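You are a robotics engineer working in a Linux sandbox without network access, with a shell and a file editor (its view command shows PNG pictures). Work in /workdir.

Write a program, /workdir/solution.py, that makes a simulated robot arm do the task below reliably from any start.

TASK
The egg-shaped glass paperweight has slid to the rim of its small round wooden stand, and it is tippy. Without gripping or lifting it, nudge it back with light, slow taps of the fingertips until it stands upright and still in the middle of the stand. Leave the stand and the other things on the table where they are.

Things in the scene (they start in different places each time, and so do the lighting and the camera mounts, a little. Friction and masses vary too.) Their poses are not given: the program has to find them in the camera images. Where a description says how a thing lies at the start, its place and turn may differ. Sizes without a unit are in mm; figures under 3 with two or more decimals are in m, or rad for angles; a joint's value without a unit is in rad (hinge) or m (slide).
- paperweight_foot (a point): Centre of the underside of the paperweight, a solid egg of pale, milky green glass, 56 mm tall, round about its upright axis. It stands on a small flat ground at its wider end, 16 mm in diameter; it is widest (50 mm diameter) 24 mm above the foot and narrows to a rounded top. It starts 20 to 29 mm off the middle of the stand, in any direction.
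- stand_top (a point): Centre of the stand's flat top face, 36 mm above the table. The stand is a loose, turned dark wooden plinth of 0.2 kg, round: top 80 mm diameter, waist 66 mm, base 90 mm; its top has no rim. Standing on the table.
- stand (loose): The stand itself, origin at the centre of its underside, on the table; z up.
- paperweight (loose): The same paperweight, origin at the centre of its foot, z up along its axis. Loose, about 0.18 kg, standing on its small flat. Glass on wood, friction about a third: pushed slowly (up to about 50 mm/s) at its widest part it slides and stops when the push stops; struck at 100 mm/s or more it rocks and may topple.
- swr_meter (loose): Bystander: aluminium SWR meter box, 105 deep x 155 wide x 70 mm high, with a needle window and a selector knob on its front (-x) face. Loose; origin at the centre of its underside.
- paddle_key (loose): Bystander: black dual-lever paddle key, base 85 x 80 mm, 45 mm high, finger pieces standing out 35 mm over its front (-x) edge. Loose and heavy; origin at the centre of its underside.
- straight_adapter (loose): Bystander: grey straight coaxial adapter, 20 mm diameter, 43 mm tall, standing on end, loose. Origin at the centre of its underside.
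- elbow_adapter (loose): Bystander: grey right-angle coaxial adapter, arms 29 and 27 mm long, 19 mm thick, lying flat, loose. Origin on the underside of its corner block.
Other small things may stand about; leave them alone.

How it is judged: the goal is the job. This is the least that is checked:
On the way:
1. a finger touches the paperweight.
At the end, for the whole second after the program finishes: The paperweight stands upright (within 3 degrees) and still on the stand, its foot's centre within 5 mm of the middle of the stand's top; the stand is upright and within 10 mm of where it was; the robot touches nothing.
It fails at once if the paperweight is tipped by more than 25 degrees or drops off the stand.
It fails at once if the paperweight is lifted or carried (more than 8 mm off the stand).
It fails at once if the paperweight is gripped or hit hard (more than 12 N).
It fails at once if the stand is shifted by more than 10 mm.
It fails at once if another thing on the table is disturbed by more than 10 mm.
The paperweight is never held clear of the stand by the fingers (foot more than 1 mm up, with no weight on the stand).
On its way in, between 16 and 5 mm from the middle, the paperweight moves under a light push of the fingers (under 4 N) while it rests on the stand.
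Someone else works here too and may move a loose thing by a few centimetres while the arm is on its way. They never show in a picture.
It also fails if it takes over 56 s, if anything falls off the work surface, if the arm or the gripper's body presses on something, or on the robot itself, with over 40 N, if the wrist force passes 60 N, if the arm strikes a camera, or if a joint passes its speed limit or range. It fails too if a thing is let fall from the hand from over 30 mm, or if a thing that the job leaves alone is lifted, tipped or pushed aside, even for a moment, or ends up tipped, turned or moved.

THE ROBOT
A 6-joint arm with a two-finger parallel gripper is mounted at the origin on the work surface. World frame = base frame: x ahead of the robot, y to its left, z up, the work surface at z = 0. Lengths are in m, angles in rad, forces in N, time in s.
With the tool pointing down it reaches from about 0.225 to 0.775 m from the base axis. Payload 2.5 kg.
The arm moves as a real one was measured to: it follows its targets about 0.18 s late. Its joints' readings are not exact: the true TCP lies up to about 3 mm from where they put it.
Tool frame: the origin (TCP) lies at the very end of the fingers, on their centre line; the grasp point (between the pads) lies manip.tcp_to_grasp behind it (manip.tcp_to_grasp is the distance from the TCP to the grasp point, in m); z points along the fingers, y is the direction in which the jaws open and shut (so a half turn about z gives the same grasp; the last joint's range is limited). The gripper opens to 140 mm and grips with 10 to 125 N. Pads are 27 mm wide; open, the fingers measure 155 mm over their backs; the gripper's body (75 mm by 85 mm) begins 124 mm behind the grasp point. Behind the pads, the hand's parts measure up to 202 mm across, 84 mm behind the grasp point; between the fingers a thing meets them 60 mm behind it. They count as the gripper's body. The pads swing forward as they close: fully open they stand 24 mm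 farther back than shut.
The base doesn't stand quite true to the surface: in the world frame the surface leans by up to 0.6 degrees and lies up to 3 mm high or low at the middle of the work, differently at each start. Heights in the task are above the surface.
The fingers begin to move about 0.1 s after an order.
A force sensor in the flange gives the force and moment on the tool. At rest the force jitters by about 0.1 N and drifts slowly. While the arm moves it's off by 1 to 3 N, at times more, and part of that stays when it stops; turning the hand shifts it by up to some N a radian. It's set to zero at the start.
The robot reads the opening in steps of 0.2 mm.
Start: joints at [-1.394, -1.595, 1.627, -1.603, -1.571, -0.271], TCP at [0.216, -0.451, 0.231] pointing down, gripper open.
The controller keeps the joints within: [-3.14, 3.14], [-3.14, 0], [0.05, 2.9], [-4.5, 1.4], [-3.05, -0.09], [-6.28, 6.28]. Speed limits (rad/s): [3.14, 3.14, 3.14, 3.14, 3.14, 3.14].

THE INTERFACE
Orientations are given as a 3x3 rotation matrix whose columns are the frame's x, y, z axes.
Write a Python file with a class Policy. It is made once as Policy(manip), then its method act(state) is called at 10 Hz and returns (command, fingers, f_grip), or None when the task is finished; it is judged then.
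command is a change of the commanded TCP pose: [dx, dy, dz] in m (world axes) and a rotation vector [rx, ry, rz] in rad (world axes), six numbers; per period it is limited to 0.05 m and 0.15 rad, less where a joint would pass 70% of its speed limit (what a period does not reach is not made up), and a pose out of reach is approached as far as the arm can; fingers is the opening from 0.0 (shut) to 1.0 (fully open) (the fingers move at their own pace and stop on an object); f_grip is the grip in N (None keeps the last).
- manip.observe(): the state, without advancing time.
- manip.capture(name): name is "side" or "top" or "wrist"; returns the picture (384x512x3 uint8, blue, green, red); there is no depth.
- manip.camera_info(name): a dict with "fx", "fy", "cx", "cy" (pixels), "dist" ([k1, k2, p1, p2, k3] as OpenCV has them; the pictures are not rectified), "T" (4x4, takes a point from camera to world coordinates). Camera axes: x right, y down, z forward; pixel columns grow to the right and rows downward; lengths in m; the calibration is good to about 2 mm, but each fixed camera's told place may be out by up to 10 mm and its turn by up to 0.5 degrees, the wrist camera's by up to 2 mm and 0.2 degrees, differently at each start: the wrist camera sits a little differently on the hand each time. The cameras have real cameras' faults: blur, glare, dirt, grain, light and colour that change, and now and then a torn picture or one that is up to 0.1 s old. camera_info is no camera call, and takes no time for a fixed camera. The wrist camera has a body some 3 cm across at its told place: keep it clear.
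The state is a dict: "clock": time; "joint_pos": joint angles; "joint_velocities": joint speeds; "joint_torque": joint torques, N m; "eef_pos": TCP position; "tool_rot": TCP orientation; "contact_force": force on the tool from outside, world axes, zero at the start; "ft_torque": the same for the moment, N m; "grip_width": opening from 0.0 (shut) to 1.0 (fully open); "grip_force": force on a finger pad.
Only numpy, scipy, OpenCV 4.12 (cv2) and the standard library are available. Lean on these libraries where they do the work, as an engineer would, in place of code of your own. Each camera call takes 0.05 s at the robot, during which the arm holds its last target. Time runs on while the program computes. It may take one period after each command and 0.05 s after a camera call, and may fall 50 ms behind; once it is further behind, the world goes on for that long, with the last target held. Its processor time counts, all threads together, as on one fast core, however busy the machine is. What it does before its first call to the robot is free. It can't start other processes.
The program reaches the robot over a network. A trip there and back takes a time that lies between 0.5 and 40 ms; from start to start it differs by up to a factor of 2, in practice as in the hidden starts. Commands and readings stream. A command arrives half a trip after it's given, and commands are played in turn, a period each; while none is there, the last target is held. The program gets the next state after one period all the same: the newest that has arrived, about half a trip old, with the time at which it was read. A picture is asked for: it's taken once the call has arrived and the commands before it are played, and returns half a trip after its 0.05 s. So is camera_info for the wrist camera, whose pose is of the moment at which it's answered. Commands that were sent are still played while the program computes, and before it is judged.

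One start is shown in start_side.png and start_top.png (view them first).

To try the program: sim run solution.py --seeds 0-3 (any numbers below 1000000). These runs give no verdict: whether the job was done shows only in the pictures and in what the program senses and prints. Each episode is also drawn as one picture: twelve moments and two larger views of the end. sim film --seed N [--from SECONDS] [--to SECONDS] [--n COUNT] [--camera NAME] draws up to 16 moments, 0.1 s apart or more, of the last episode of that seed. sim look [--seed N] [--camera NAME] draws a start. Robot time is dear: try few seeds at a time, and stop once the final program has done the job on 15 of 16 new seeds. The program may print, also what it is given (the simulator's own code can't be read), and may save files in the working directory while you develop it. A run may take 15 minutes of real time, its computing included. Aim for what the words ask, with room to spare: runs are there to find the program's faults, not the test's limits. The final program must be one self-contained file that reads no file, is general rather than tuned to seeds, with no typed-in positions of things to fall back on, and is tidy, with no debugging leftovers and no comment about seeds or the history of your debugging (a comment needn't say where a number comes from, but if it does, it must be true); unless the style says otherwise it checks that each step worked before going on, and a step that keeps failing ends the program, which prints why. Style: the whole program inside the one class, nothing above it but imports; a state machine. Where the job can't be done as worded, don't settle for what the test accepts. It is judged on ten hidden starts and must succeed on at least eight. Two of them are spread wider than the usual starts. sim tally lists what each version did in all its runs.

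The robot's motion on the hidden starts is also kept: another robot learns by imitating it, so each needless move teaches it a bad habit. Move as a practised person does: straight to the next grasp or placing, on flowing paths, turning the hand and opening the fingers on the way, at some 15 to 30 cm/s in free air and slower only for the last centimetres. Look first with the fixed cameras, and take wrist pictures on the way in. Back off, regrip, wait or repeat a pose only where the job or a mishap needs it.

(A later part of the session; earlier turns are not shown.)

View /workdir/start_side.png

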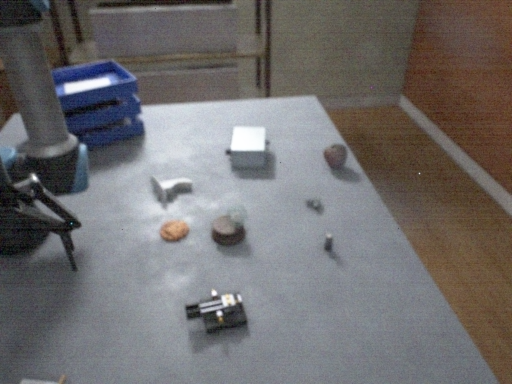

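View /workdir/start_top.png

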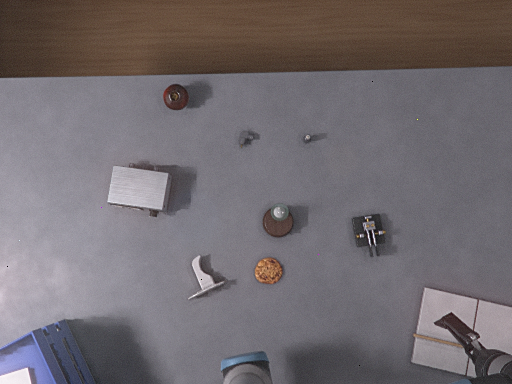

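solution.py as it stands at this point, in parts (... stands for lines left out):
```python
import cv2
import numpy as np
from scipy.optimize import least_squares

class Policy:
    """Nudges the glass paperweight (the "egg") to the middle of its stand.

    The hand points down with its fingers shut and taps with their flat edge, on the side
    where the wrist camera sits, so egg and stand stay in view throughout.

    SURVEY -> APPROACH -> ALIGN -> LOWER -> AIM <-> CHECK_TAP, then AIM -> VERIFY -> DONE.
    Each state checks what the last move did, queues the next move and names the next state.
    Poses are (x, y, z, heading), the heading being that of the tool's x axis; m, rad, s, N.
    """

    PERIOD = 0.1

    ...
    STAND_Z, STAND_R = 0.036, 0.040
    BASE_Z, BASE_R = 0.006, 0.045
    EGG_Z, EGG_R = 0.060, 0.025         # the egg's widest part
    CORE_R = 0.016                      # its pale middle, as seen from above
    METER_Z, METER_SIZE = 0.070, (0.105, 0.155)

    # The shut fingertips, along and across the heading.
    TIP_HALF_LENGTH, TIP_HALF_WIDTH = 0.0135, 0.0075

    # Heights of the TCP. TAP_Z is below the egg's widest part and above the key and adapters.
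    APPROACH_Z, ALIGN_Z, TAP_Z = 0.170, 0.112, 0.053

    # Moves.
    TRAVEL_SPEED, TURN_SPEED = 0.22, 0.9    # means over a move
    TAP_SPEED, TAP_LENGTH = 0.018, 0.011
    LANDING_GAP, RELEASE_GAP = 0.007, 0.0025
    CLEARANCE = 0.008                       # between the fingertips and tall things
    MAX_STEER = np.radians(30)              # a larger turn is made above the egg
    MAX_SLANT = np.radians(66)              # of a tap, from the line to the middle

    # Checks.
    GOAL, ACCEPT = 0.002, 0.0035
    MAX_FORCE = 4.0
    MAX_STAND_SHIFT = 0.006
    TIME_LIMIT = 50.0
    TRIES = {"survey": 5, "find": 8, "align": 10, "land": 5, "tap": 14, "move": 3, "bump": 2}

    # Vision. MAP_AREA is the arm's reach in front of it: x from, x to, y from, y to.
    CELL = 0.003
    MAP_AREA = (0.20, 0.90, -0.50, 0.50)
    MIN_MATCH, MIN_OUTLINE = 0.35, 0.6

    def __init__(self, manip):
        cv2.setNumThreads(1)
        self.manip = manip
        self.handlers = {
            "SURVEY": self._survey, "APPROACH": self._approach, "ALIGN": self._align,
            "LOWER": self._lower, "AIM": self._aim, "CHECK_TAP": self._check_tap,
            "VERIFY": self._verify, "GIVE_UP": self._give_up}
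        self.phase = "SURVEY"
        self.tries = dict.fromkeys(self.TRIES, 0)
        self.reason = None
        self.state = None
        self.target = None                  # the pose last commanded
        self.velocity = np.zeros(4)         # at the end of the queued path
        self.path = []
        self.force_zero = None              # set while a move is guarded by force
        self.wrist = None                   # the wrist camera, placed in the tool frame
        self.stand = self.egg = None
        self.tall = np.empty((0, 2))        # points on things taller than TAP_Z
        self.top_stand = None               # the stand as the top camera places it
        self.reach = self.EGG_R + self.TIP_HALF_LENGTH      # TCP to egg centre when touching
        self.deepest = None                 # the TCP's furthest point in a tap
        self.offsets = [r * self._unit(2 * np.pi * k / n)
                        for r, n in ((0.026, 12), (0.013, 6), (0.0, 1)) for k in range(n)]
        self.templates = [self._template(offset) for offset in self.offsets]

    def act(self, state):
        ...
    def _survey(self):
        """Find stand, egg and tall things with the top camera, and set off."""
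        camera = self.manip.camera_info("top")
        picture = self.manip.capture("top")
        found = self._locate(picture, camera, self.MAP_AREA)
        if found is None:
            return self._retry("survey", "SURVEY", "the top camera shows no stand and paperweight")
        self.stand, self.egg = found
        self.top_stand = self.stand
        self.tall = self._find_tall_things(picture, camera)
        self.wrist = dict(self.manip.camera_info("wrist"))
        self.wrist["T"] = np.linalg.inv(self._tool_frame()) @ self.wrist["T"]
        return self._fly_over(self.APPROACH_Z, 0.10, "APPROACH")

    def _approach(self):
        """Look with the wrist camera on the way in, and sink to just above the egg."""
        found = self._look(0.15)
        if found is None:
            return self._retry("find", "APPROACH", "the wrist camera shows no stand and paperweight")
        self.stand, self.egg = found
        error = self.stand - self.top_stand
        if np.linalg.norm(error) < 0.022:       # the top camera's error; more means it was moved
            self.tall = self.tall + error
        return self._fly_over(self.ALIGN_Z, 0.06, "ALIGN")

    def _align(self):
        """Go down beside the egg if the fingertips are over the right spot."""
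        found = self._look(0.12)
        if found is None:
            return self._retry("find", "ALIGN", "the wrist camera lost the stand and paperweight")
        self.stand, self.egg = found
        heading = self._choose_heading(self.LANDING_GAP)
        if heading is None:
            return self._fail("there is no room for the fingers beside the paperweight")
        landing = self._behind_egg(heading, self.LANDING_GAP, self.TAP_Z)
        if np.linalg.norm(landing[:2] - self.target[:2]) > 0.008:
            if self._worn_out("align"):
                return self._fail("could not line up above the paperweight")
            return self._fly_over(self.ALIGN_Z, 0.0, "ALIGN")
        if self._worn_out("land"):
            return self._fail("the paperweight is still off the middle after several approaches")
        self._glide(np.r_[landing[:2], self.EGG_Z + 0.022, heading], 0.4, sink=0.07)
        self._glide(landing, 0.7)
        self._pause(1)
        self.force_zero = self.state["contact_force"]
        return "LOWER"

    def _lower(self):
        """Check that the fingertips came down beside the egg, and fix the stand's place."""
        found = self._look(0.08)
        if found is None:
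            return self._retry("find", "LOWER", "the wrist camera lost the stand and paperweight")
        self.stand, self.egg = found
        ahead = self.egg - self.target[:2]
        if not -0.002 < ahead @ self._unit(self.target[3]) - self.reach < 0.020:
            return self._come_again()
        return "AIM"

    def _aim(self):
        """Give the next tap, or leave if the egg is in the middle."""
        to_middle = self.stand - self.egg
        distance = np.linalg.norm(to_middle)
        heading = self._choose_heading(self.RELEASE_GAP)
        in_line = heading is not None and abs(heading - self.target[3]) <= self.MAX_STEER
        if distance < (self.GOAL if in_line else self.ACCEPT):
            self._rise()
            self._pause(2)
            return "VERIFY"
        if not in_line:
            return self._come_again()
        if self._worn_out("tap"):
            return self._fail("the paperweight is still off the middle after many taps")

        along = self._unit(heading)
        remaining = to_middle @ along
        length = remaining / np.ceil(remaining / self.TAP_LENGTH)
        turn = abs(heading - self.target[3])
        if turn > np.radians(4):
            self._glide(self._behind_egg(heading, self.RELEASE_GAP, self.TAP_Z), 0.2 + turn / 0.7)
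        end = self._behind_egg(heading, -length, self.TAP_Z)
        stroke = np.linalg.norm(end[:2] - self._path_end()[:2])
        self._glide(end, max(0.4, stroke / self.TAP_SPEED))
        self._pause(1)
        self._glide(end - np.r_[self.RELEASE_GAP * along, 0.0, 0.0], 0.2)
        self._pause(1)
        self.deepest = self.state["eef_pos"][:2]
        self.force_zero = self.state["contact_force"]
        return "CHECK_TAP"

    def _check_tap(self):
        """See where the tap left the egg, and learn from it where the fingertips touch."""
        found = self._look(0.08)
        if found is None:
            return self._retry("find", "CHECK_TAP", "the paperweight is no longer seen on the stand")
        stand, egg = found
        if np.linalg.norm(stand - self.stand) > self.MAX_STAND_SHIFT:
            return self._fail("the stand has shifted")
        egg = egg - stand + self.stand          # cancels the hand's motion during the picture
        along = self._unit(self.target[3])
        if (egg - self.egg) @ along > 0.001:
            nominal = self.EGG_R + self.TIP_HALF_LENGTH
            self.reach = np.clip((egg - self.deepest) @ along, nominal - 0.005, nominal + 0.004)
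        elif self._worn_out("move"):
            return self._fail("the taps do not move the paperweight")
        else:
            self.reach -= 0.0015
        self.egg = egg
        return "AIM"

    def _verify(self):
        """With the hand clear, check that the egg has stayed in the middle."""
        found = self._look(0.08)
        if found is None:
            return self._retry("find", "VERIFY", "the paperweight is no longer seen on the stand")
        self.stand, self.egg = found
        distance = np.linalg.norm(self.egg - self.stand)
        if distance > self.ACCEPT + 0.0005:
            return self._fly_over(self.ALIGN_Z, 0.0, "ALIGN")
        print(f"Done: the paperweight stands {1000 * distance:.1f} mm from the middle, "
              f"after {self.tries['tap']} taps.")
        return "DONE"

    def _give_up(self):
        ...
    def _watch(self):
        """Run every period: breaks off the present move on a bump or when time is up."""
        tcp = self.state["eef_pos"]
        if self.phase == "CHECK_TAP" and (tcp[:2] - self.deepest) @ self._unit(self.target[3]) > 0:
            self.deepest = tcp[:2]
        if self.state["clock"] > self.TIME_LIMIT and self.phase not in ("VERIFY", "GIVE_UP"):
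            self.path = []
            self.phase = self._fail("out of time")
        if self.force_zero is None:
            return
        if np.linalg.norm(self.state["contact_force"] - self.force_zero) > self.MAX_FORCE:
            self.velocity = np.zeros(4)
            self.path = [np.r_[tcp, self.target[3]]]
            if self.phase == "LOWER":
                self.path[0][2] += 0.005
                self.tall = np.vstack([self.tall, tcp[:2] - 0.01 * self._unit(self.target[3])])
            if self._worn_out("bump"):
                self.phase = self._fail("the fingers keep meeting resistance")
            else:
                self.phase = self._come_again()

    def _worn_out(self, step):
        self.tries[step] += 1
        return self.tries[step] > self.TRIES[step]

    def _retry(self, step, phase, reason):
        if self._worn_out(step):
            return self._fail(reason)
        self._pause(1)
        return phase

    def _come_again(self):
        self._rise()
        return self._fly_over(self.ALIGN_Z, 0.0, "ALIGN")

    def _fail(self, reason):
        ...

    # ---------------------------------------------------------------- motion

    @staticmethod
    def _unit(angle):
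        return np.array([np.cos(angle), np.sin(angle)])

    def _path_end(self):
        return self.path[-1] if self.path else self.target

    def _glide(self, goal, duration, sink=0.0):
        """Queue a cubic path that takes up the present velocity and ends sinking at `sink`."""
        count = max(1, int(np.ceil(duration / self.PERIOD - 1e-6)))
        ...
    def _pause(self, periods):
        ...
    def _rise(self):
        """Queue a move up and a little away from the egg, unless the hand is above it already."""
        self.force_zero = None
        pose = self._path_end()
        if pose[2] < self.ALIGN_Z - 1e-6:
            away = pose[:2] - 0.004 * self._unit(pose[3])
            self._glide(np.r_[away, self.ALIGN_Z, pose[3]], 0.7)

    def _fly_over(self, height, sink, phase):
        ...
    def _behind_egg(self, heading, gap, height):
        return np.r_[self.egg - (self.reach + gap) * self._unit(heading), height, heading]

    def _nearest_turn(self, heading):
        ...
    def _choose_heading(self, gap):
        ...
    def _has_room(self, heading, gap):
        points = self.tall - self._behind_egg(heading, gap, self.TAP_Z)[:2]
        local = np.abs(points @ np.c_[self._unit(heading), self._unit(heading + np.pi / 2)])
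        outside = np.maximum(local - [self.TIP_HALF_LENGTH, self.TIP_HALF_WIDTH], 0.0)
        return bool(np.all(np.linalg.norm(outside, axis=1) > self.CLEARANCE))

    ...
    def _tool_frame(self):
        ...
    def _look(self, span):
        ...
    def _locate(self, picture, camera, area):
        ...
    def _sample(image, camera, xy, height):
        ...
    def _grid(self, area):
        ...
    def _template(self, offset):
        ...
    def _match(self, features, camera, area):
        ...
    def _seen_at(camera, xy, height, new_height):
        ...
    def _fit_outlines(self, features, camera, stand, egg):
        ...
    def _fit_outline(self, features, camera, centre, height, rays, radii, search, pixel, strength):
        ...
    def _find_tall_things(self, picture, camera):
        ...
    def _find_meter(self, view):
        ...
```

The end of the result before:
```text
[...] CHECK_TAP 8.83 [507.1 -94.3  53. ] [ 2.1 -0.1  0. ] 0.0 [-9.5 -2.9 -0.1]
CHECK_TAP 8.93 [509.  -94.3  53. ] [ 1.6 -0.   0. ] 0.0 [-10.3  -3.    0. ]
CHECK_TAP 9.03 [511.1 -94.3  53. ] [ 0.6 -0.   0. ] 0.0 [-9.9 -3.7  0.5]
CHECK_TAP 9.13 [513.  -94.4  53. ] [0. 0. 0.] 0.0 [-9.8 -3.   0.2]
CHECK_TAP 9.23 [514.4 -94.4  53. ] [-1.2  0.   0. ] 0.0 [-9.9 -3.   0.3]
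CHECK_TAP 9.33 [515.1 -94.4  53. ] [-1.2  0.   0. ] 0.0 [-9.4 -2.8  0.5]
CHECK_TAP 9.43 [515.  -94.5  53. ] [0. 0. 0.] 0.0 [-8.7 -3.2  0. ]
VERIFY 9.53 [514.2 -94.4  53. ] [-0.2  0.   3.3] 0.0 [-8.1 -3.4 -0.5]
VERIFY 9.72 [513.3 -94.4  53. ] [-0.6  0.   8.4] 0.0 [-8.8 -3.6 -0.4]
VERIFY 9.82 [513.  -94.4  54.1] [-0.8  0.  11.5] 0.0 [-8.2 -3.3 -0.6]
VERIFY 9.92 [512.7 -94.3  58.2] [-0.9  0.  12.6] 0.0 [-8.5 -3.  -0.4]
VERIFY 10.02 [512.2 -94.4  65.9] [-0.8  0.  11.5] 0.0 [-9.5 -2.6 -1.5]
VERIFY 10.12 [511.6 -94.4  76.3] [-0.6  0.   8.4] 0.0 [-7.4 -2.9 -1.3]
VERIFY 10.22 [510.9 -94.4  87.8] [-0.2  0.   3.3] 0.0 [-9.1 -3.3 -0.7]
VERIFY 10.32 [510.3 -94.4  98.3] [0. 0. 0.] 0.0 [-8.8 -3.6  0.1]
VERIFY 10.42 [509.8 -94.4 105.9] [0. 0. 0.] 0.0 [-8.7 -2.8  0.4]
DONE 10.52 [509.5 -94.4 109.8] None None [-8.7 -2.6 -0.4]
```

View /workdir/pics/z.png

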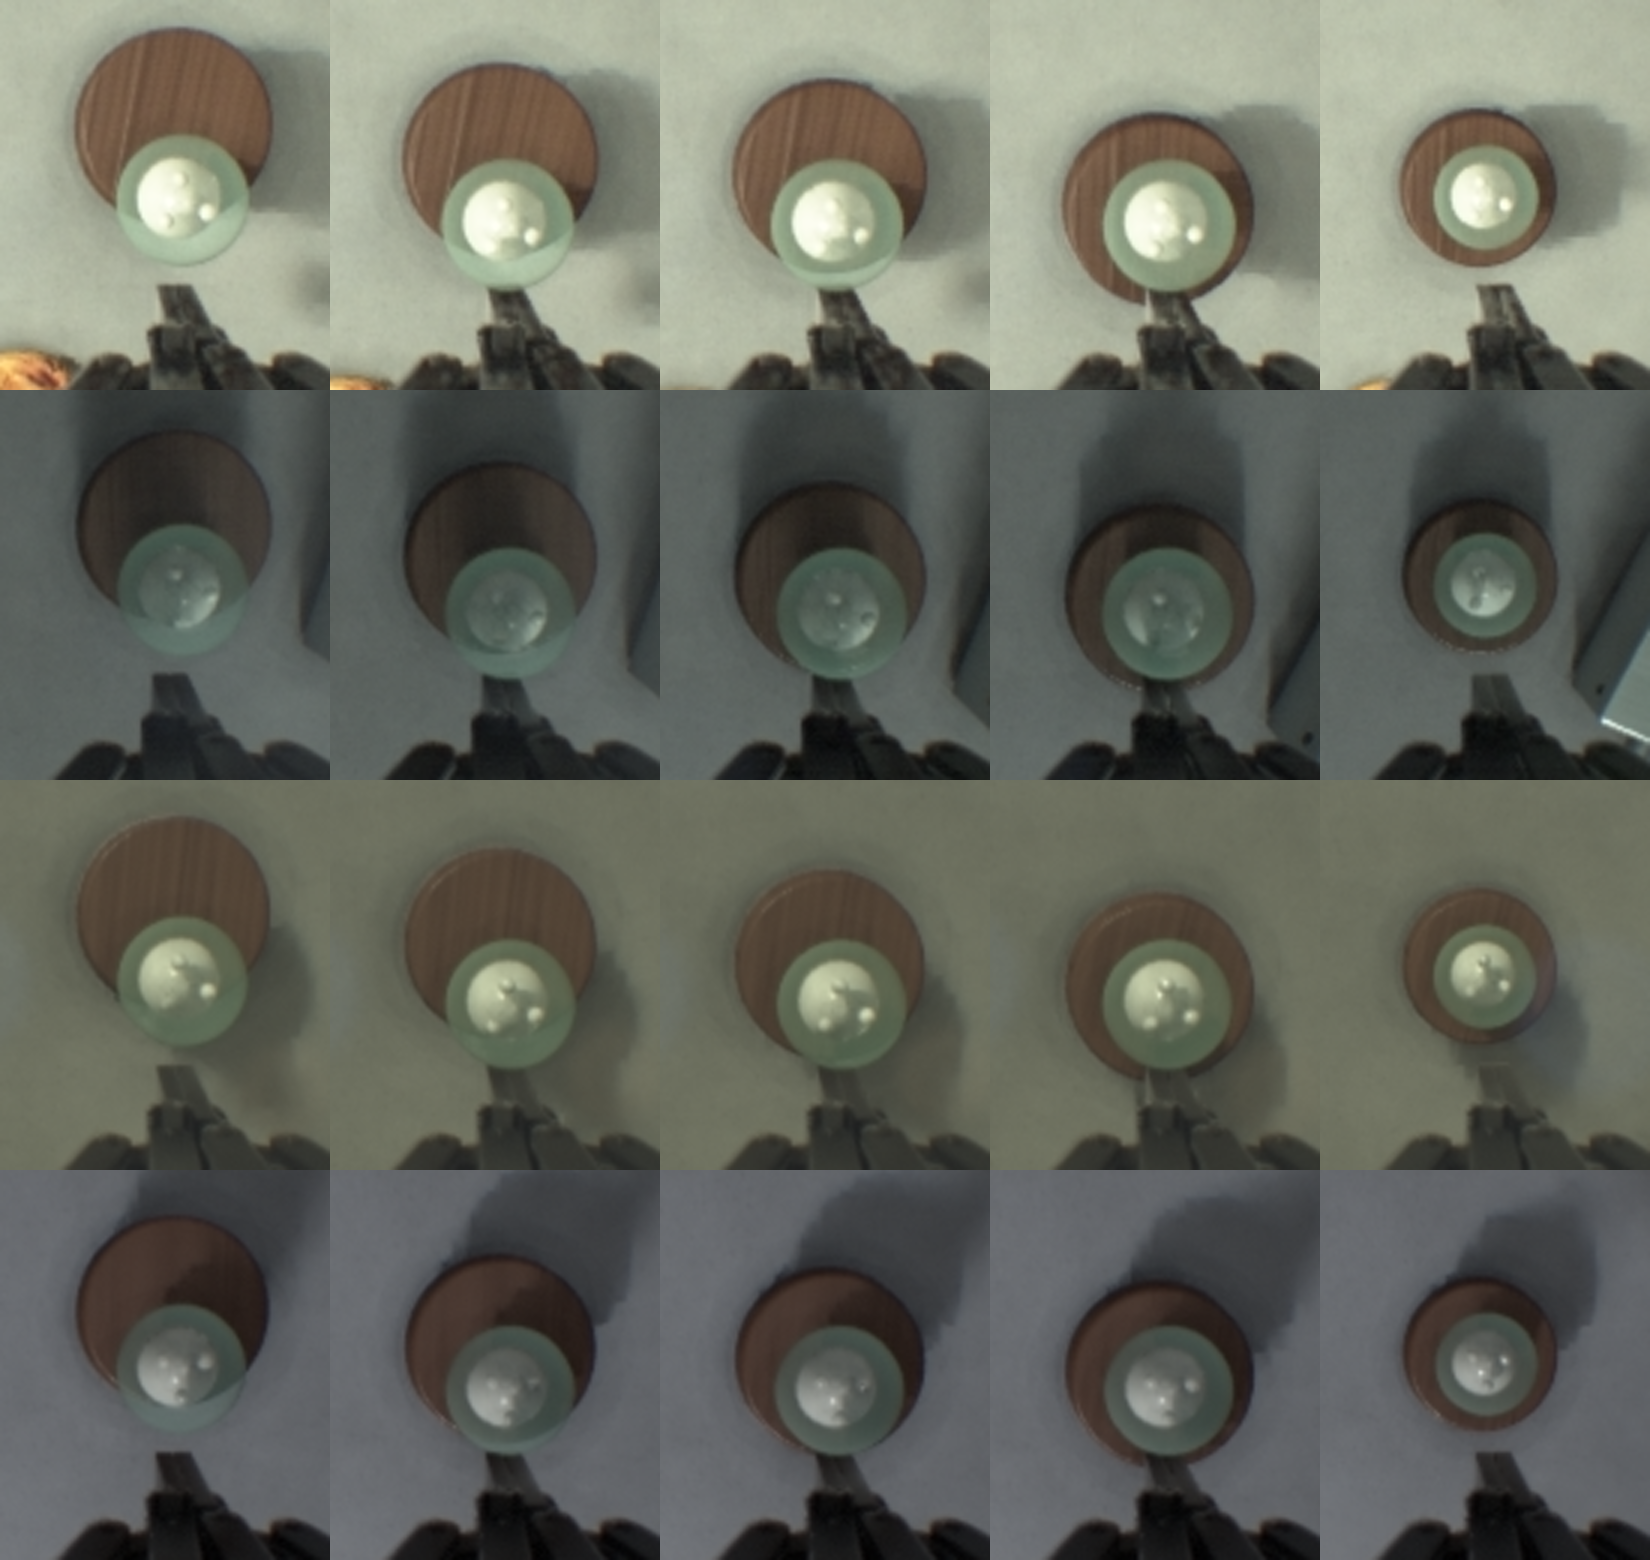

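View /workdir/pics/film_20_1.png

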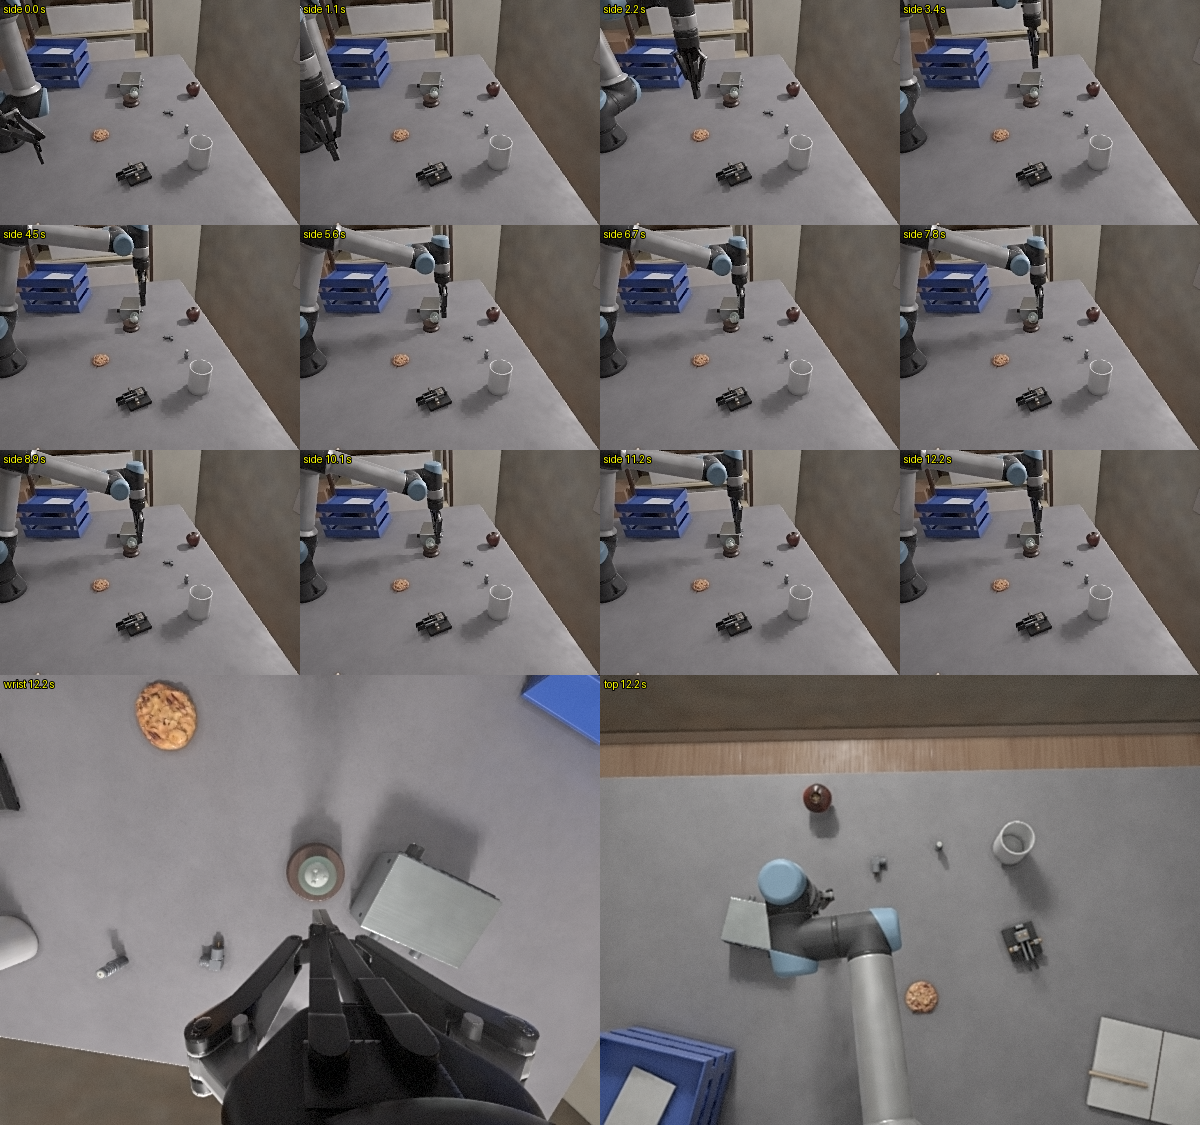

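```bash
cd /workdir; python3 - <<'E'
s=open('solution.py').read()
def R(a,b):
    global s
    assert s.count(a)==1,a
    s=s.replace(a,b)
R("0.0135, 0.0075\n","0.0135, 0.0075\n    REACH = 0.037                       # from the TCP to the egg's axis when they touch\n")
R("0.170, 0.112, 0.053","0.180, 0.120, 0.053")
R("0.22, 0.9    # means","0.20, 0.9    # means")
R("0.018, 0.011","0.018, 0.010")
R("0.007, 0.0025","0.008, 0.0025")
R("    MAX_FORCE = 4.0\n","    MAX_MISS = 0.0013                       # the hand isn't steered for less\n    MAX_FORCE = 6.0                         # above the sensor's error in motion\n")
R("    MIN_MATCH,","    TOP_ERROR = 0.020                       # how far out the top camera may place things\n    MIN_MATCH,")
R("""        self.tall = np.empty((0, 2))        # points on things taller than TAP_Z
        self.top_stand = None               # the stand as the top camera places it
        self.reach = self.EGG_R + self.TIP_HALF_LENGTH      # TCP to egg centre when touching
""","""        self.top_stand = None               # the stand, as the top camera places it
        self.tall = np.empty((0, 2))        # points on things taller than TAP_Z, likewise
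        self.touch = np.array([self.REACH, 0.0])    # the touched egg, ahead and left of the TCP
""")
R("""            return self._retry("find", "APPROACH", "the wrist camera shows no stand and paperweight")
        self.stand, self.egg = found
        error = self.stand - self.top_stand
        if np.linalg.norm(error) < 0.022:       # the top camera's error; more means it was moved
            self.tall = self.tall + error
""","""            return self._look_again("APPROACH")
        self.stand, self.egg = found
""")
R("""self._retry("find", "ALIGN", "the wrist camera lost the stand and paperweight")""",'self._look_again("ALIGN")')
R("""self._retry("find", "LOWER", "the wrist camera lost the stand and paperweight")""",'self._look_again("LOWER")')
R("""self._retry("find", "CHECK_TAP", "the paperweight is no longer seen on the stand")""",'self._look_again("CHECK_TAP")')
R("""self._retry("find", "VERIFY", "the paperweight is no longer seen on the stand")""",'self._look_again("VERIFY")')
R("""            return self._retry("survey", "SURVEY", "the top camera shows no stand and paperweight")
""","""            if self._worn_out("survey"):
                return self._fail("the top camera shows no stand with the paperweight on it")
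            return "SURVEY"
""")
R('''    def _retry(self, step, phase, reason):
        if self._worn_out(step):
            return self._fail(reason)
        self._pause(1)
        return phase
''','''    def _look_again(self, phase):
        """After a useless picture take another; if that fails too, change the point of view."""
        if self._worn_out("find"):
            return self._fail("the wrist camera shows no stand with the paperweight on it")
        if self.tries["find"] % 2:
            return phase
        if self.target[2] < self.ALIGN_Z - 1e-6:
            self._rise()
            phase = "VERIFY"
        else:
            self._glide(self.target + np.r_[-0.03 * self._unit(self.target[3]), 0.01, 0.0], 0.5)
        self._pause(1)
        return phase
''')
R("""        ahead = self.egg - self.target[:2]
        if not -0.002 < ahead @ self._unit(self.target[3]) - self.reach < 0.020:
""","""        gap, aside = (self.egg - self.target[:2]) @ self._axes(self.target[3]) - self.touch
        if not -0.002 < gap < 0.020 or abs(aside) > 0.008:
""")
R("""        heading = self._choose_heading(self.RELEASE_GAP)
""","""        ahead, miss = to_middle @ self._axes(self.target[3])
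        on_course = ahead > 0 and abs(miss) < self.MAX_MISS
        heading = self.target[3] if on_course else self._choose_heading(self.RELEASE_GAP)
""")
R("""        along = self._unit(self.target[3])
        if (egg - self.egg) @ along > 0.001:
            nominal = self.EGG_R + self.TIP_HALF_LENGTH
            self.reach = np.clip((egg - self.deepest) @ along, nominal - 0.005, nominal + 0.004)
""","""        axes = self._axes(self.target[3])
        if (egg - self.egg) @ axes[:, 0] > 0.001:
            self.touch = np.clip((egg - self.deepest) @ axes,
                                 [self.REACH - 0.005, -0.002], [self.REACH + 0.005, 0.002])
""")
R("self.reach -= 0.0015","self.touch[0] -= 0.001")
R("""self.tall = np.vstack([self.tall, tcp[:2] - 0.01 * self._unit(self.target[3])])""",
"""heel = tcp[:2] - self.TIP_HALF_LENGTH * self._unit(self.target[3])
                self.tall = np.vstack([self.tall, heel - self._top_camera_error()[0]])""")
R("""    def _path_end(self):""",'''    def _axes(self, heading):
        """The directions ahead and to the left, as columns."""
        return np.c_[self._unit(heading), self._unit(heading + np.pi / 2)]

    def _path_end(self):''')
R("""        return np.r_[self.egg - (self.reach + gap) * self._unit(heading), height, heading]""",
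"""        return np.r_[self.egg - self._axes(heading) @ (self.touch + [gap, 0.0]), height, heading]""")
R("""        points = self.tall - self._behind_egg(heading, gap, self.TAP_Z)[:2]
        local = np.abs(points @ np.c_[self._unit(heading), self._unit(heading + np.pi / 2)])
""","""        error, doubt = self._top_camera_error()
        points = self.tall + error - self._behind_egg(heading, gap, self.TAP_Z)[:2]
        local = np.abs(points @ self._axes(heading))
""")
R("""> self.CLEARANCE))
""",'''> self.CLEARANCE + doubt))

    def _top_camera_error(self):
        """(error, doubt), judged by the stand; too large an error means someone has moved it."""
        error = self.stand - self.top_stand
        if np.linalg.norm(error) < self.TOP_ERROR:
            return error, 0.0
        return np.zeros(2), self.TOP_ERROR / 2
''')
R("0.022, heading], 0.4, sink=0.07)","0.022, heading], 0.5, sink=0.07)")
R("self.ALIGN_Z, pose[3]], 0.7)","self.ALIGN_Z, pose[3]], 0.7)")
R("    SURVEY -> APPROACH","    SURVEY -> APPROACH")
open('solution.py','w').write(s)
w=open('wrap.txt').read().replace("reach {s.reach*1000:.1f}","touch {(s.touch*1000).round(1)}").replace("            print('max g","            s.pics.append(('top',s.manip.capture('top')))\n            print('max g")
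open('wrap.txt','w').write(w)
E
cat solution.py wrap.txt > dev.py
cat dev.py - > dev2.py <<'E'
B2=Policy
class Policy(B2):
    def act(s,st):
        if s.phase=='CHECK_TAP' and s.path and s.tries['tap']==2:
            s._look(0.08); print('      true tcp along', round(1000*s.manip.observe()['eef_pos'][:2]@s._unit(s.target[3]),1))
        return super().act(st)
E
sim run dev2.py --seeds 4,5
```

```text
seed 4: ran (12.0 s, 0.1 s of it while the program computed)
  peaks (forces smoothed over 0.04 s; joint_speed as a share of its limit): {'wrist_N': 0.99, 'joint_speed': 0.24}
  printed:
    0.0 SURVEY    stand 678.4,0.8 off 22.0,-10.4 egg-tcp -185.0,601.5 hd -64 touch [37.  0.]
    3.3 APPROACH  stand 686.7,3.2 off -24.0,0.3 egg-tcp 47.8,-8.0 hd 90 touch [37.  0.]
    4.0 ALIGN     stand 686.2,1.5 off -24.2,0.3 egg-tcp 43.0,0.8 hd 90 touch [37.  0.]
    5.3 LOWER     stand 686.1,1.7 off -24.9,-0.1 egg-tcp 44.4,0.0 hd 89 touch [37.  0.]
    6.7 CHECK_TAP stand 686.0,1.1 off -17.1,-0.4 egg-tcp 38.5,-0.2 hd 89 touch [37.  0.]
    6.7 CHECK_TAP stand 686.0,1.8 off -17.2,-0.4 egg-tcp 38.2,-0.2 hd 89 touch [37.1 -0.2]
          true tcp along -40.3
    6.9 CHECK_TAP stand 686.0,2.1 off -17.2,-0.4 egg-tcp 36.7,-0.2 hd 89 touch [37.1 -0.2]
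          true tcp along -39.6
    7.1 CHECK_TAP stand 686.0,2.4 off -16.9,-0.4 egg-tcp 34.8,-0.2 hd 89 touch [37.1 -0.2]
          true tcp along -37.7
    7.3 CHECK_TAP stand 686.0,2.3 off -14.5,-0.5 egg-tcp 34.5,-0.2 hd 89 touch [37.1 -0.2]
          true tcp along -35.4
    7.4 CHECK_TAP stand 685.9,2.1 off -11.8,-0.7 egg-tcp 35.0,-0.4 hd 89 touch [37.1 -0.2]
          true tcp along -33.0
    7.6 CHECK_TAP stand 685.9,1.8 off -9.7,-0.7 egg-tcp 36.1,-0.4 hd 89 touch [37.1 -0.2]
          true tcp along -31.3
    7.8 CHECK_TAP stand 685.9,1.5 off -8.6,-0.8 egg-tcp 36.8,-0.5 hd 89 touch [37.1 -0.2]
          true tcp along -30.5
    8.0 CHECK_TAP stand 685.9,1.1 off -8.4,-0.8 egg-tcp 38.0,-0.4 hd 89 touch [37.1 -0.2]
          true tcp along -30.7
    8.1 CHECK_TAP stand 685.9,0.9 off -8.3,-0.8 egg-tcp 39.0,-0.4 hd 89 touch [37.1 -0.2]
          true tcp along -31.6
    8.5 CHECK_TAP stand 685.9,1.1 off -8.5,-0.8 egg-tcp 39.1,-0.5 hd 89 touch [37.1 -0.2]
    9.6 CHECK_TAP stand 685.9,0.9 off -0.9,-1.0 egg-tcp 38.3,-0.6 hd 89 touch [37.4 -0.6]
    10.5 VERIFY    stand 685.6,1.2 off -0.8,-1.0 egg-tcp 42.7,-0.4 hd 89 touch [37.1 -0.8]
    Done: the paperweight stands 1.3 mm from the middle, after 3 taps.
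    max guarded dF 2.4
    /workdir/d/r_22632.pkl
seed 5: ran (11.67 s, 0.1 s of it while the program computed)
  peaks (forces smoothed over 0.04 s; joint_speed as a share of its limit): {'wrist_N': 0.78, 'joint_speed': 0.24}
  printed:
    0.0 SURVEY    stand 523.8,140.8 off 5.4,-18.7 egg-tcp -394.7,514.3 hd -64 touch [37.  0.]
    3.3 APPROACH  stand 524.3,145.8 off -19.4,-0.3 egg-tcp 48.8,3.2 hd 42 touch [37.  0.]
    4.0 ALIGN     stand 523.8,143.3 off -19.7,0.2 egg-tcp 42.7,-1.3 hd 42 touch [37.  0.]
    5.4 LOWER     stand 524.5,142.7 off -20.6,-0.1 egg-tcp 44.2,-1.1 hd 42 touch [37.  0.]
    6.6 CHECK_TAP stand 524.0,142.4 off -12.7,-0.6 egg-tcp 40.0,-0.4 hd 42 touch [37.  0.]
    6.6 CHECK_TAP stand 524.3,142.7 off -12.6,-0.7 egg-tcp 39.6,-0.4 hd 42 touch [38.5 -0.5]
          true tcp along 433.1
    6.8 CHECK_TAP stand 524.7,143.1 off -12.8,-0.6 egg-tcp 37.9,-0.3 hd 42 touch [38.5 -0.5]
          true tcp along 434.2
    7.0 CHECK_TAP stand 524.8,143.2 off -12.1,-0.7 egg-tcp 36.4,-0.4 hd 42 touch [38.5 -0.5]
          true tcp along 436.1
    7.2 CHECK_TAP stand 524.8,143.3 off -9.9,-0.8 egg-tcp 36.5,-0.5 hd 42 touch [38.5 -0.5]
          true tcp along 438.4
    7.4 CHECK_TAP stand 524.4,143.0 off -7.6,-1.0 egg-tcp 37.4,-0.5 hd 42 touch [38.5 -0.5]
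          true tcp along 440.1
    7.5 CHECK_TAP stand 524.2,142.8 off -6.5,-0.9 egg-tcp 38.2,-0.6 hd 42 touch [38.5 -0.5]
          true tcp along 440.9
    7.7 CHECK_TAP stand 524.0,142.6 off -6.4,-0.9 egg-tcp 39.3,-0.6 hd 42 touch [38.5 -0.5]
          true tcp along 440.8
    7.9 CHECK_TAP stand 523.8,142.4 off -6.3,-1.0 egg-tcp 40.3,-0.6 hd 42 touch [38.5 -0.5]
          true tcp along 439.7
    8.2 CHECK_TAP stand 524.0,142.5 off -6.4,-1.0 egg-tcp 40.6,-0.6 hd 42 touch [38.5 -0.5]
    9.2 CHECK_TAP stand 524.0,142.6 off -1.0,-1.3 egg-tcp 39.7,-0.9 hd 42 touch [38.6 -0.9]
    10.2 VERIFY    stand 524.0,142.5 off -0.6,-1.1 egg-tcp 44.0,-0.7 hd 42 touch [38.3 -1.1]
    Done: the paperweight stands 1.2 mm from the middle, after 3 taps.
    max guarded dF 1.79
    /workdir/d/r_69907.pkl
seed 4 drawn, picture: /workdir/pics/film_22_4.png
seed 5 drawn, picture: /workdir/pics/film_22_5.png
2 run
```

```bash
cd /workdir; rm d/r_*; sim run dev.py --seeds 6,8,9,103,117,123,150,156 | grep -v drawn; cat > cmp.py <<'E'
import pickle,glob,cv2,numpy as np,os
T=[]
for f in sorted(glob.glob('d/r_*'),key=os.path.getmtime):
    P=pickle.load(open(f,'rb'))['pics']
    a=cv2.cvtColor(P[0][1],6);b=cv2.cvtColor(P[-1][1],6)
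    im=np.dstack([a,a,b])[70:330,60:460].copy();cv2.putText(im,f[4:-4],(3,14),0,.5,(0,255,255));T.append(im)
while len(T)%4:T.append(T[0]*0)
cv2.imwrite('pics/c.png',np.vstack([np.hstack(T[i:i+4]) for i in range(0,len(T),4)]))
E
python3 cmp.py
```

View /workdir/pics/c.png

```text
seed 6: ran (12.0 s, 0.12 s of it while the program computed)
  peaks (forces smoothed over 0.04 s; joint_speed as a share of its limit): {'wrist_N': 0.82, 'joint_speed': 0.22}
  printed:
    0.0 SURVEY    stand 541.8,74.0 off 18.6,-20.0 egg-tcp -313.6,500.4 hd -64 touch [37.  0.]
    3.0 APPROACH  stand 544.0,80.9 off -26.7,-0.3 egg-tcp 52.8,0.1 hd 69 touch [37.  0.]
    3.7 ALIGN     stand 543.6,78.1 off -26.7,0.3 egg-tcp 42.2,-0.3 hd 69 touch [37.  0.]
    5.1 LOWER     stand 544.0,78.1 off -28.2,-0.6 egg-tcp 43.7,-1.0 hd 69 touch [37.  0.]
    6.5 CHECK_TAP stand 543.6,77.5 off -20.2,-0.2 egg-tcp 37.3,0.5 hd 69 touch [37.  0.]
    7.5 CHECK_TAP stand 543.5,77.4 off -14.0,0.3 egg-tcp 37.2,1.1 hd 69 touch [36.1  0.3]
    8.4 CHECK_TAP stand 543.4,77.6 off -8.1,0.7 egg-tcp 36.9,1.7 hd 69 touch [36.2  0.9]
    9.5 CHECK_TAP stand 543.4,77.6 off -0.7,1.2 egg-tcp 36.8,2.3 hd 69 touch [35.8  1.3]
    10.5 VERIFY    stand 543.2,78.0 off -0.2,1.3 egg-tcp 41.6,2.6 hd 69 touch [35.7  1.9]
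    Done: the paperweight stands 1.3 mm from the middle, after 4 taps.
    max guarded dF 2.01
    /workdir/d/r_10633.pkl
seed 8: ran (12.23 s, 0.11 s of it while the program computed)
  peaks (forces smoothed over 0.04 s; joint_speed as a share of its limit): {'wrist_N': 0.77, 'joint_speed': 0.24}
  printed:
    0.0 SURVEY    stand 503.6,161.9 off 15.2,-22.5 egg-tcp -412.7,501.6 hd -64 touch [37.  0.]
    3.3 APPROACH  stand 500.3,171.3 off -28.1,-0.6 egg-tcp 50.4,6.9 hd 60 touch [37.  0.]
    4.0 ALIGN     stand 499.1,166.7 off -26.0,1.0 egg-tcp 42.6,-0.1 hd 61 touch [37.  0.]
    5.4 LOWER     stand 500.0,166.3 off -27.1,-0.2 egg-tcp 44.0,-1.2 hd 59 touch [37.  0.]
    6.8 CHECK_TAP stand 499.7,165.7 off -19.3,0.1 egg-tcp 37.6,0.3 hd 59 touch [37.  0.]
    7.9 CHECK_TAP stand 499.7,165.7 off -10.2,0.9 egg-tcp 37.5,1.0 hd 59 touch [36.2  0.3]
    8.8 CHECK_TAP stand 499.6,165.7 off -5.5,0.9 egg-tcp 37.5,1.2 hd 59 touch [36.1  1.1]
    9.8 CHECK_TAP stand 499.6,165.7 off -0.9,1.3 egg-tcp 37.3,1.6 hd 59 touch [36.5  1.2]
    10.8 VERIFY    stand 499.6,165.8 off -0.6,1.4 egg-tcp 41.8,1.8 hd 59 touch [36.   1.6]
    Done: the paperweight stands 1.5 mm from the middle, after 4 taps.
    max guarded dF 1.54
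    /workdir/d/r_55421.pkl
seed 9: ran (11.47 s, 0.11 s of it while the program computed)
  peaks (forces smoothed over 0.04 s; joint_speed as a share of its limit): {'wrist_N': 0.86, 'joint_speed': 0.55}
  printed:
    0.0 SURVEY    stand 510.1,-143.7 off 22.2,12.6 egg-tcp -127.5,410.1 hd -64 touch [37.  0.]
    3.2 APPROACH  stand 503.4,-144.4 off -25.9,-0.1 egg-tcp 49.6,4.4 hd -215 touch [37.  0.]
    3.9 ALIGN     stand 500.7,-146.4 off -26.3,-0.0 egg-tcp 45.8,3.2 hd -215 touch [37.  0.]
    5.3 LOWER     stand 501.6,-146.0 off -27.1,0.1 egg-tcp 43.7,-0.8 hd -215 touch [37.  0.]
    6.7 CHECK_TAP stand 502.1,-146.3 off -18.8,0.5 egg-tcp 38.1,0.5 hd -215 touch [37.  0.]
    7.8 CHECK_TAP stand 502.2,-146.5 off -9.9,1.1 egg-tcp 38.0,1.1 hd -215 touch [36.8  0.4]
    9.0 CHECK_TAP stand 502.1,-146.6 off -0.7,1.8 egg-tcp 37.8,1.9 hd -215 touch [36.8  1. ]
    10.0 VERIFY    stand 501.7,-146.5 off -0.4,1.7 egg-tcp 42.6,1.9 hd -215 touch [36.7  1.7]
    Done: the paperweight stands 1.7 mm from the middle, after 3 taps.
    max guarded dF 1.57
    /workdir/d/r_81203.pkl
seed 103: ran (11.87 s, 0.12 s of it while the program computed)
  peaks (forces smoothed over 0.04 s; joint_speed as a share of its limit): {'wrist_N': 0.8, 'joint_speed': 0.6}
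  printed:
    0.0 SURVEY    stand 539.8,-104.3 off 19.4,18.4 egg-tcp -152.8,459.8 hd -64 touch [37.  0.]
    2.9 APPROACH  stand 543.3,-119.7 off -26.6,-1.1 egg-tcp 36.3,12.0 hd -201 touch [37.  0.]
    3.6 ALIGN     stand 541.1,-123.3 off -26.7,0.0 egg-tcp 45.9,4.1 hd -199 touch [37.  0.]
    5.0 LOWER     stand 540.7,-121.5 off -27.6,0.3 egg-tcp 45.0,-1.2 hd -199 touch [37.  0.]
    6.5 CHECK_TAP stand 541.0,-121.7 off -20.0,0.2 egg-tcp 37.7,-0.1 hd -199 touch [37.  0.]
    7.6 CHECK_TAP stand 541.0,-121.8 off -10.4,0.2 egg-tcp 37.6,-0.0 hd -199 touch [35.9 -0.1]
    8.5 CHECK_TAP stand 541.5,-121.8 off -5.2,0.4 egg-tcp 37.7,0.0 hd -199 touch [36.1 -0.2]
    9.4 CHECK_TAP stand 541.4,-121.9 off -1.0,0.3 egg-tcp 37.5,-0.0 hd -199 touch [36.8  0.1]
    10.4 VERIFY    stand 541.3,-121.8 off -0.8,0.2 egg-tcp 41.9,-0.1 hd -199 touch [36.6 -0.1]
    Done: the paperweight stands 0.8 mm from the middle, after 4 taps.
    max guarded dF 1.59
    /workdir/d/r_69540.pkl
seed 117: ran (11.75 s, 0.11 s of it while the program computed)
  peaks (forces smoothed over 0.04 s; joint_speed as a share of its limit): {'wrist_N': 0.69, 'joint_speed': 0.21}
  printed:
    0.0 SURVEY    stand 683.8,10.7 off -23.7,1.5 egg-tcp -237.3,622.5 hd -64 touch [37.  0.]
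    3.7 APPROACH  stand 691.0,7.8 off -24.1,-1.4 egg-tcp 50.0,4.2 hd -68 touch [37.  0.]
    4.4 ALIGN     stand 690.0,5.3 off -24.3,-0.1 egg-tcp 46.7,-2.0 hd -65 touch [37.  0.]
    5.8 LOWER     stand 689.6,5.5 off -24.9,-0.5 egg-tcp 44.0,-0.8 hd -64 touch [37.  0.]
    7.1 CHECK_TAP stand 689.3,6.1 off -16.8,-0.5 egg-tcp 38.7,0.0 hd -64 touch [37.  0.]
    8.2 CHECK_TAP stand 689.3,6.2 off -8.0,-0.3 egg-tcp 39.4,0.2 hd -64 touch [37.3 -0. ]
    9.3 CHECK_TAP stand 689.2,6.3 off -1.0,-0.4 egg-tcp 38.8,0.1 hd -64 touch [38.2  0.2]
    10.3 VERIFY    stand 688.9,6.0 off -0.9,-0.2 egg-tcp 43.1,-0.1 hd -64 touch [37.7  0.1]
    Done: the paperweight stands 0.9 mm from the middle, after 3 taps.
    max guarded dF 1.39
    /workdir/d/r_9338.pkl
seed 123: ran (11.02 s, 0.11 s of it while the program computed)
  peaks (forces smoothed over 0.04 s; joint_speed as a share of its limit): {'wrist_N': 1.21, 'joint_speed': 0.52}
  printed:
    0.0 SURVEY    stand 613.8,-142.7 off 9.8,20.1 egg-tcp -95.8,511.6 hd -64 touch [37.  0.]
    3.0 APPROACH  stand 611.1,-148.3 off -22.4,0.4 egg-tcp 47.7,5.9 hd -180 touch [37.  0.]
    3.7 ALIGN     stand 608.3,-151.0 off -22.5,-0.1 egg-tcp 47.7,2.8 hd -181 touch [37.  0.]
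    5.0 LOWER     stand 608.8,-150.1 off -23.1,-0.0 egg-tcp 43.9,-1.0 hd -181 touch [37.  0.]
    6.4 CHECK_TAP stand 609.6,-149.9 off -16.8,0.2 egg-tcp 37.3,0.0 hd -181 touch [37.  0.]
    7.5 CHECK_TAP stand 609.7,-150.0 off -9.0,0.2 egg-tcp 37.2,0.2 hd -181 touch [36.2  0.2]
    8.6 CHECK_TAP stand 609.9,-150.0 off -0.6,0.3 egg-tcp 37.0,0.2 hd -181 touch [36.3  0.2]
    9.6 VERIFY    stand 609.6,-150.2 off 0.1,-0.0 egg-tcp 42.1,0.1 hd -181 touch [36.4  0.3]
    Done: the paperweight stands 0.1 mm from the middle, after 3 taps.
    max guarded dF 1.95
    /workdir/d/r_91016.pkl
seed 150: ran (13.21 s, 0.1 s of it while the program computed)
  peaks (forces smoothed over 0.04 s; joint_speed as a share of its limit): {'wrist_N': 1.06, 'joint_speed': 0.49}
  printed:
    0.0 SURVEY    stand 443.2,156.7 off 6.4,25.3 egg-tcp -442.9,492.7 hd -64 touch [37.  0.]
    3.7 APPROACH  stand 449.2,165.3 off -26.2,0.5 egg-tcp 37.4,-6.8 hd -169 touch [37.  0.]
    4.4 ALIGN     stand 448.3,163.4 off -26.5,0.1 egg-tcp 45.9,1.8 hd -170 touch [37.  0.]
    5.8 LOWER     stand 447.8,162.9 off -27.2,-0.1 egg-tcp 44.9,0.2 hd -170 touch [37.  0.]
    7.2 CHECK_TAP stand 448.3,163.4 off -19.0,1.3 egg-tcp 38.0,1.0 hd -170 touch [37.  0.]
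    8.4 CHECK_TAP stand 448.3,163.4 off -10.0,1.9 egg-tcp 38.0,1.6 hd -170 touch [36.6  1.3]
    9.9 CHECK_TAP stand 448.8,163.1 off -5.1,-0.0 egg-tcp 38.2,1.7 hd -180 touch [36.7  2. ]
    10.8 CHECK_TAP stand 449.1,163.3 off -0.4,0.1 egg-tcp 38.1,1.7 hd -180 touch [37.4  1.9]
    11.8 VERIFY    stand 448.7,162.6 off -0.1,-0.5 egg-tcp 42.9,1.8 hd -180 touch [37.7  2. ]
    Done: the paperweight stands 0.5 mm from the middle, after 4 taps.
    max guarded dF 1.92
    /workdir/d/r_1374.pkl
seed 156: ran (11.45 s, 0.11 s of it while the program computed)
  peaks (forces smoothed over 0.04 s; joint_speed as a share of its limit): {'wrist_N': 0.64, 'joint_speed': 0.51}
  printed:
    0.0 SURVEY    stand 404.0,-177.5 off 20.3,7.2 egg-tcp -144.8,294.6 hd -64 touch [37.  0.]
    3.4 APPROACH  stand 401.8,-163.9 off -21.4,-0.0 egg-tcp 56.4,-8.2 hd -225 touch [37.  0.]
    4.1 ALIGN     stand 399.7,-164.3 off -21.4,-0.3 egg-tcp 46.2,1.6 hd -225 touch [37.  0.]
    5.5 LOWER     stand 400.1,-165.3 off -22.5,-0.2 egg-tcp 42.9,0.2 hd -224 touch [37.  0.]
    6.8 CHECK_TAP stand 400.6,-165.7 off -16.8,0.4 egg-tcp 37.2,0.6 hd -224 touch [37.  0.]
    7.8 CHECK_TAP stand 400.5,-165.7 off -8.9,1.0 egg-tcp 37.1,1.2 hd -224 touch [35.7  0.6]
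    9.0 CHECK_TAP stand 400.4,-165.7 off -0.7,0.9 egg-tcp 37.1,1.3 hd -224 touch [35.8  1.2]
    10.0 VERIFY    stand 400.1,-165.5 off -0.3,1.1 egg-tcp 41.8,1.5 hd -224 touch [35.6  1.1]
    Done: the paperweight stands 1.2 mm from the middle, after 3 taps.
    max guarded dF 1.53
    /workdir/d/r_67730.pkl
8 run
```

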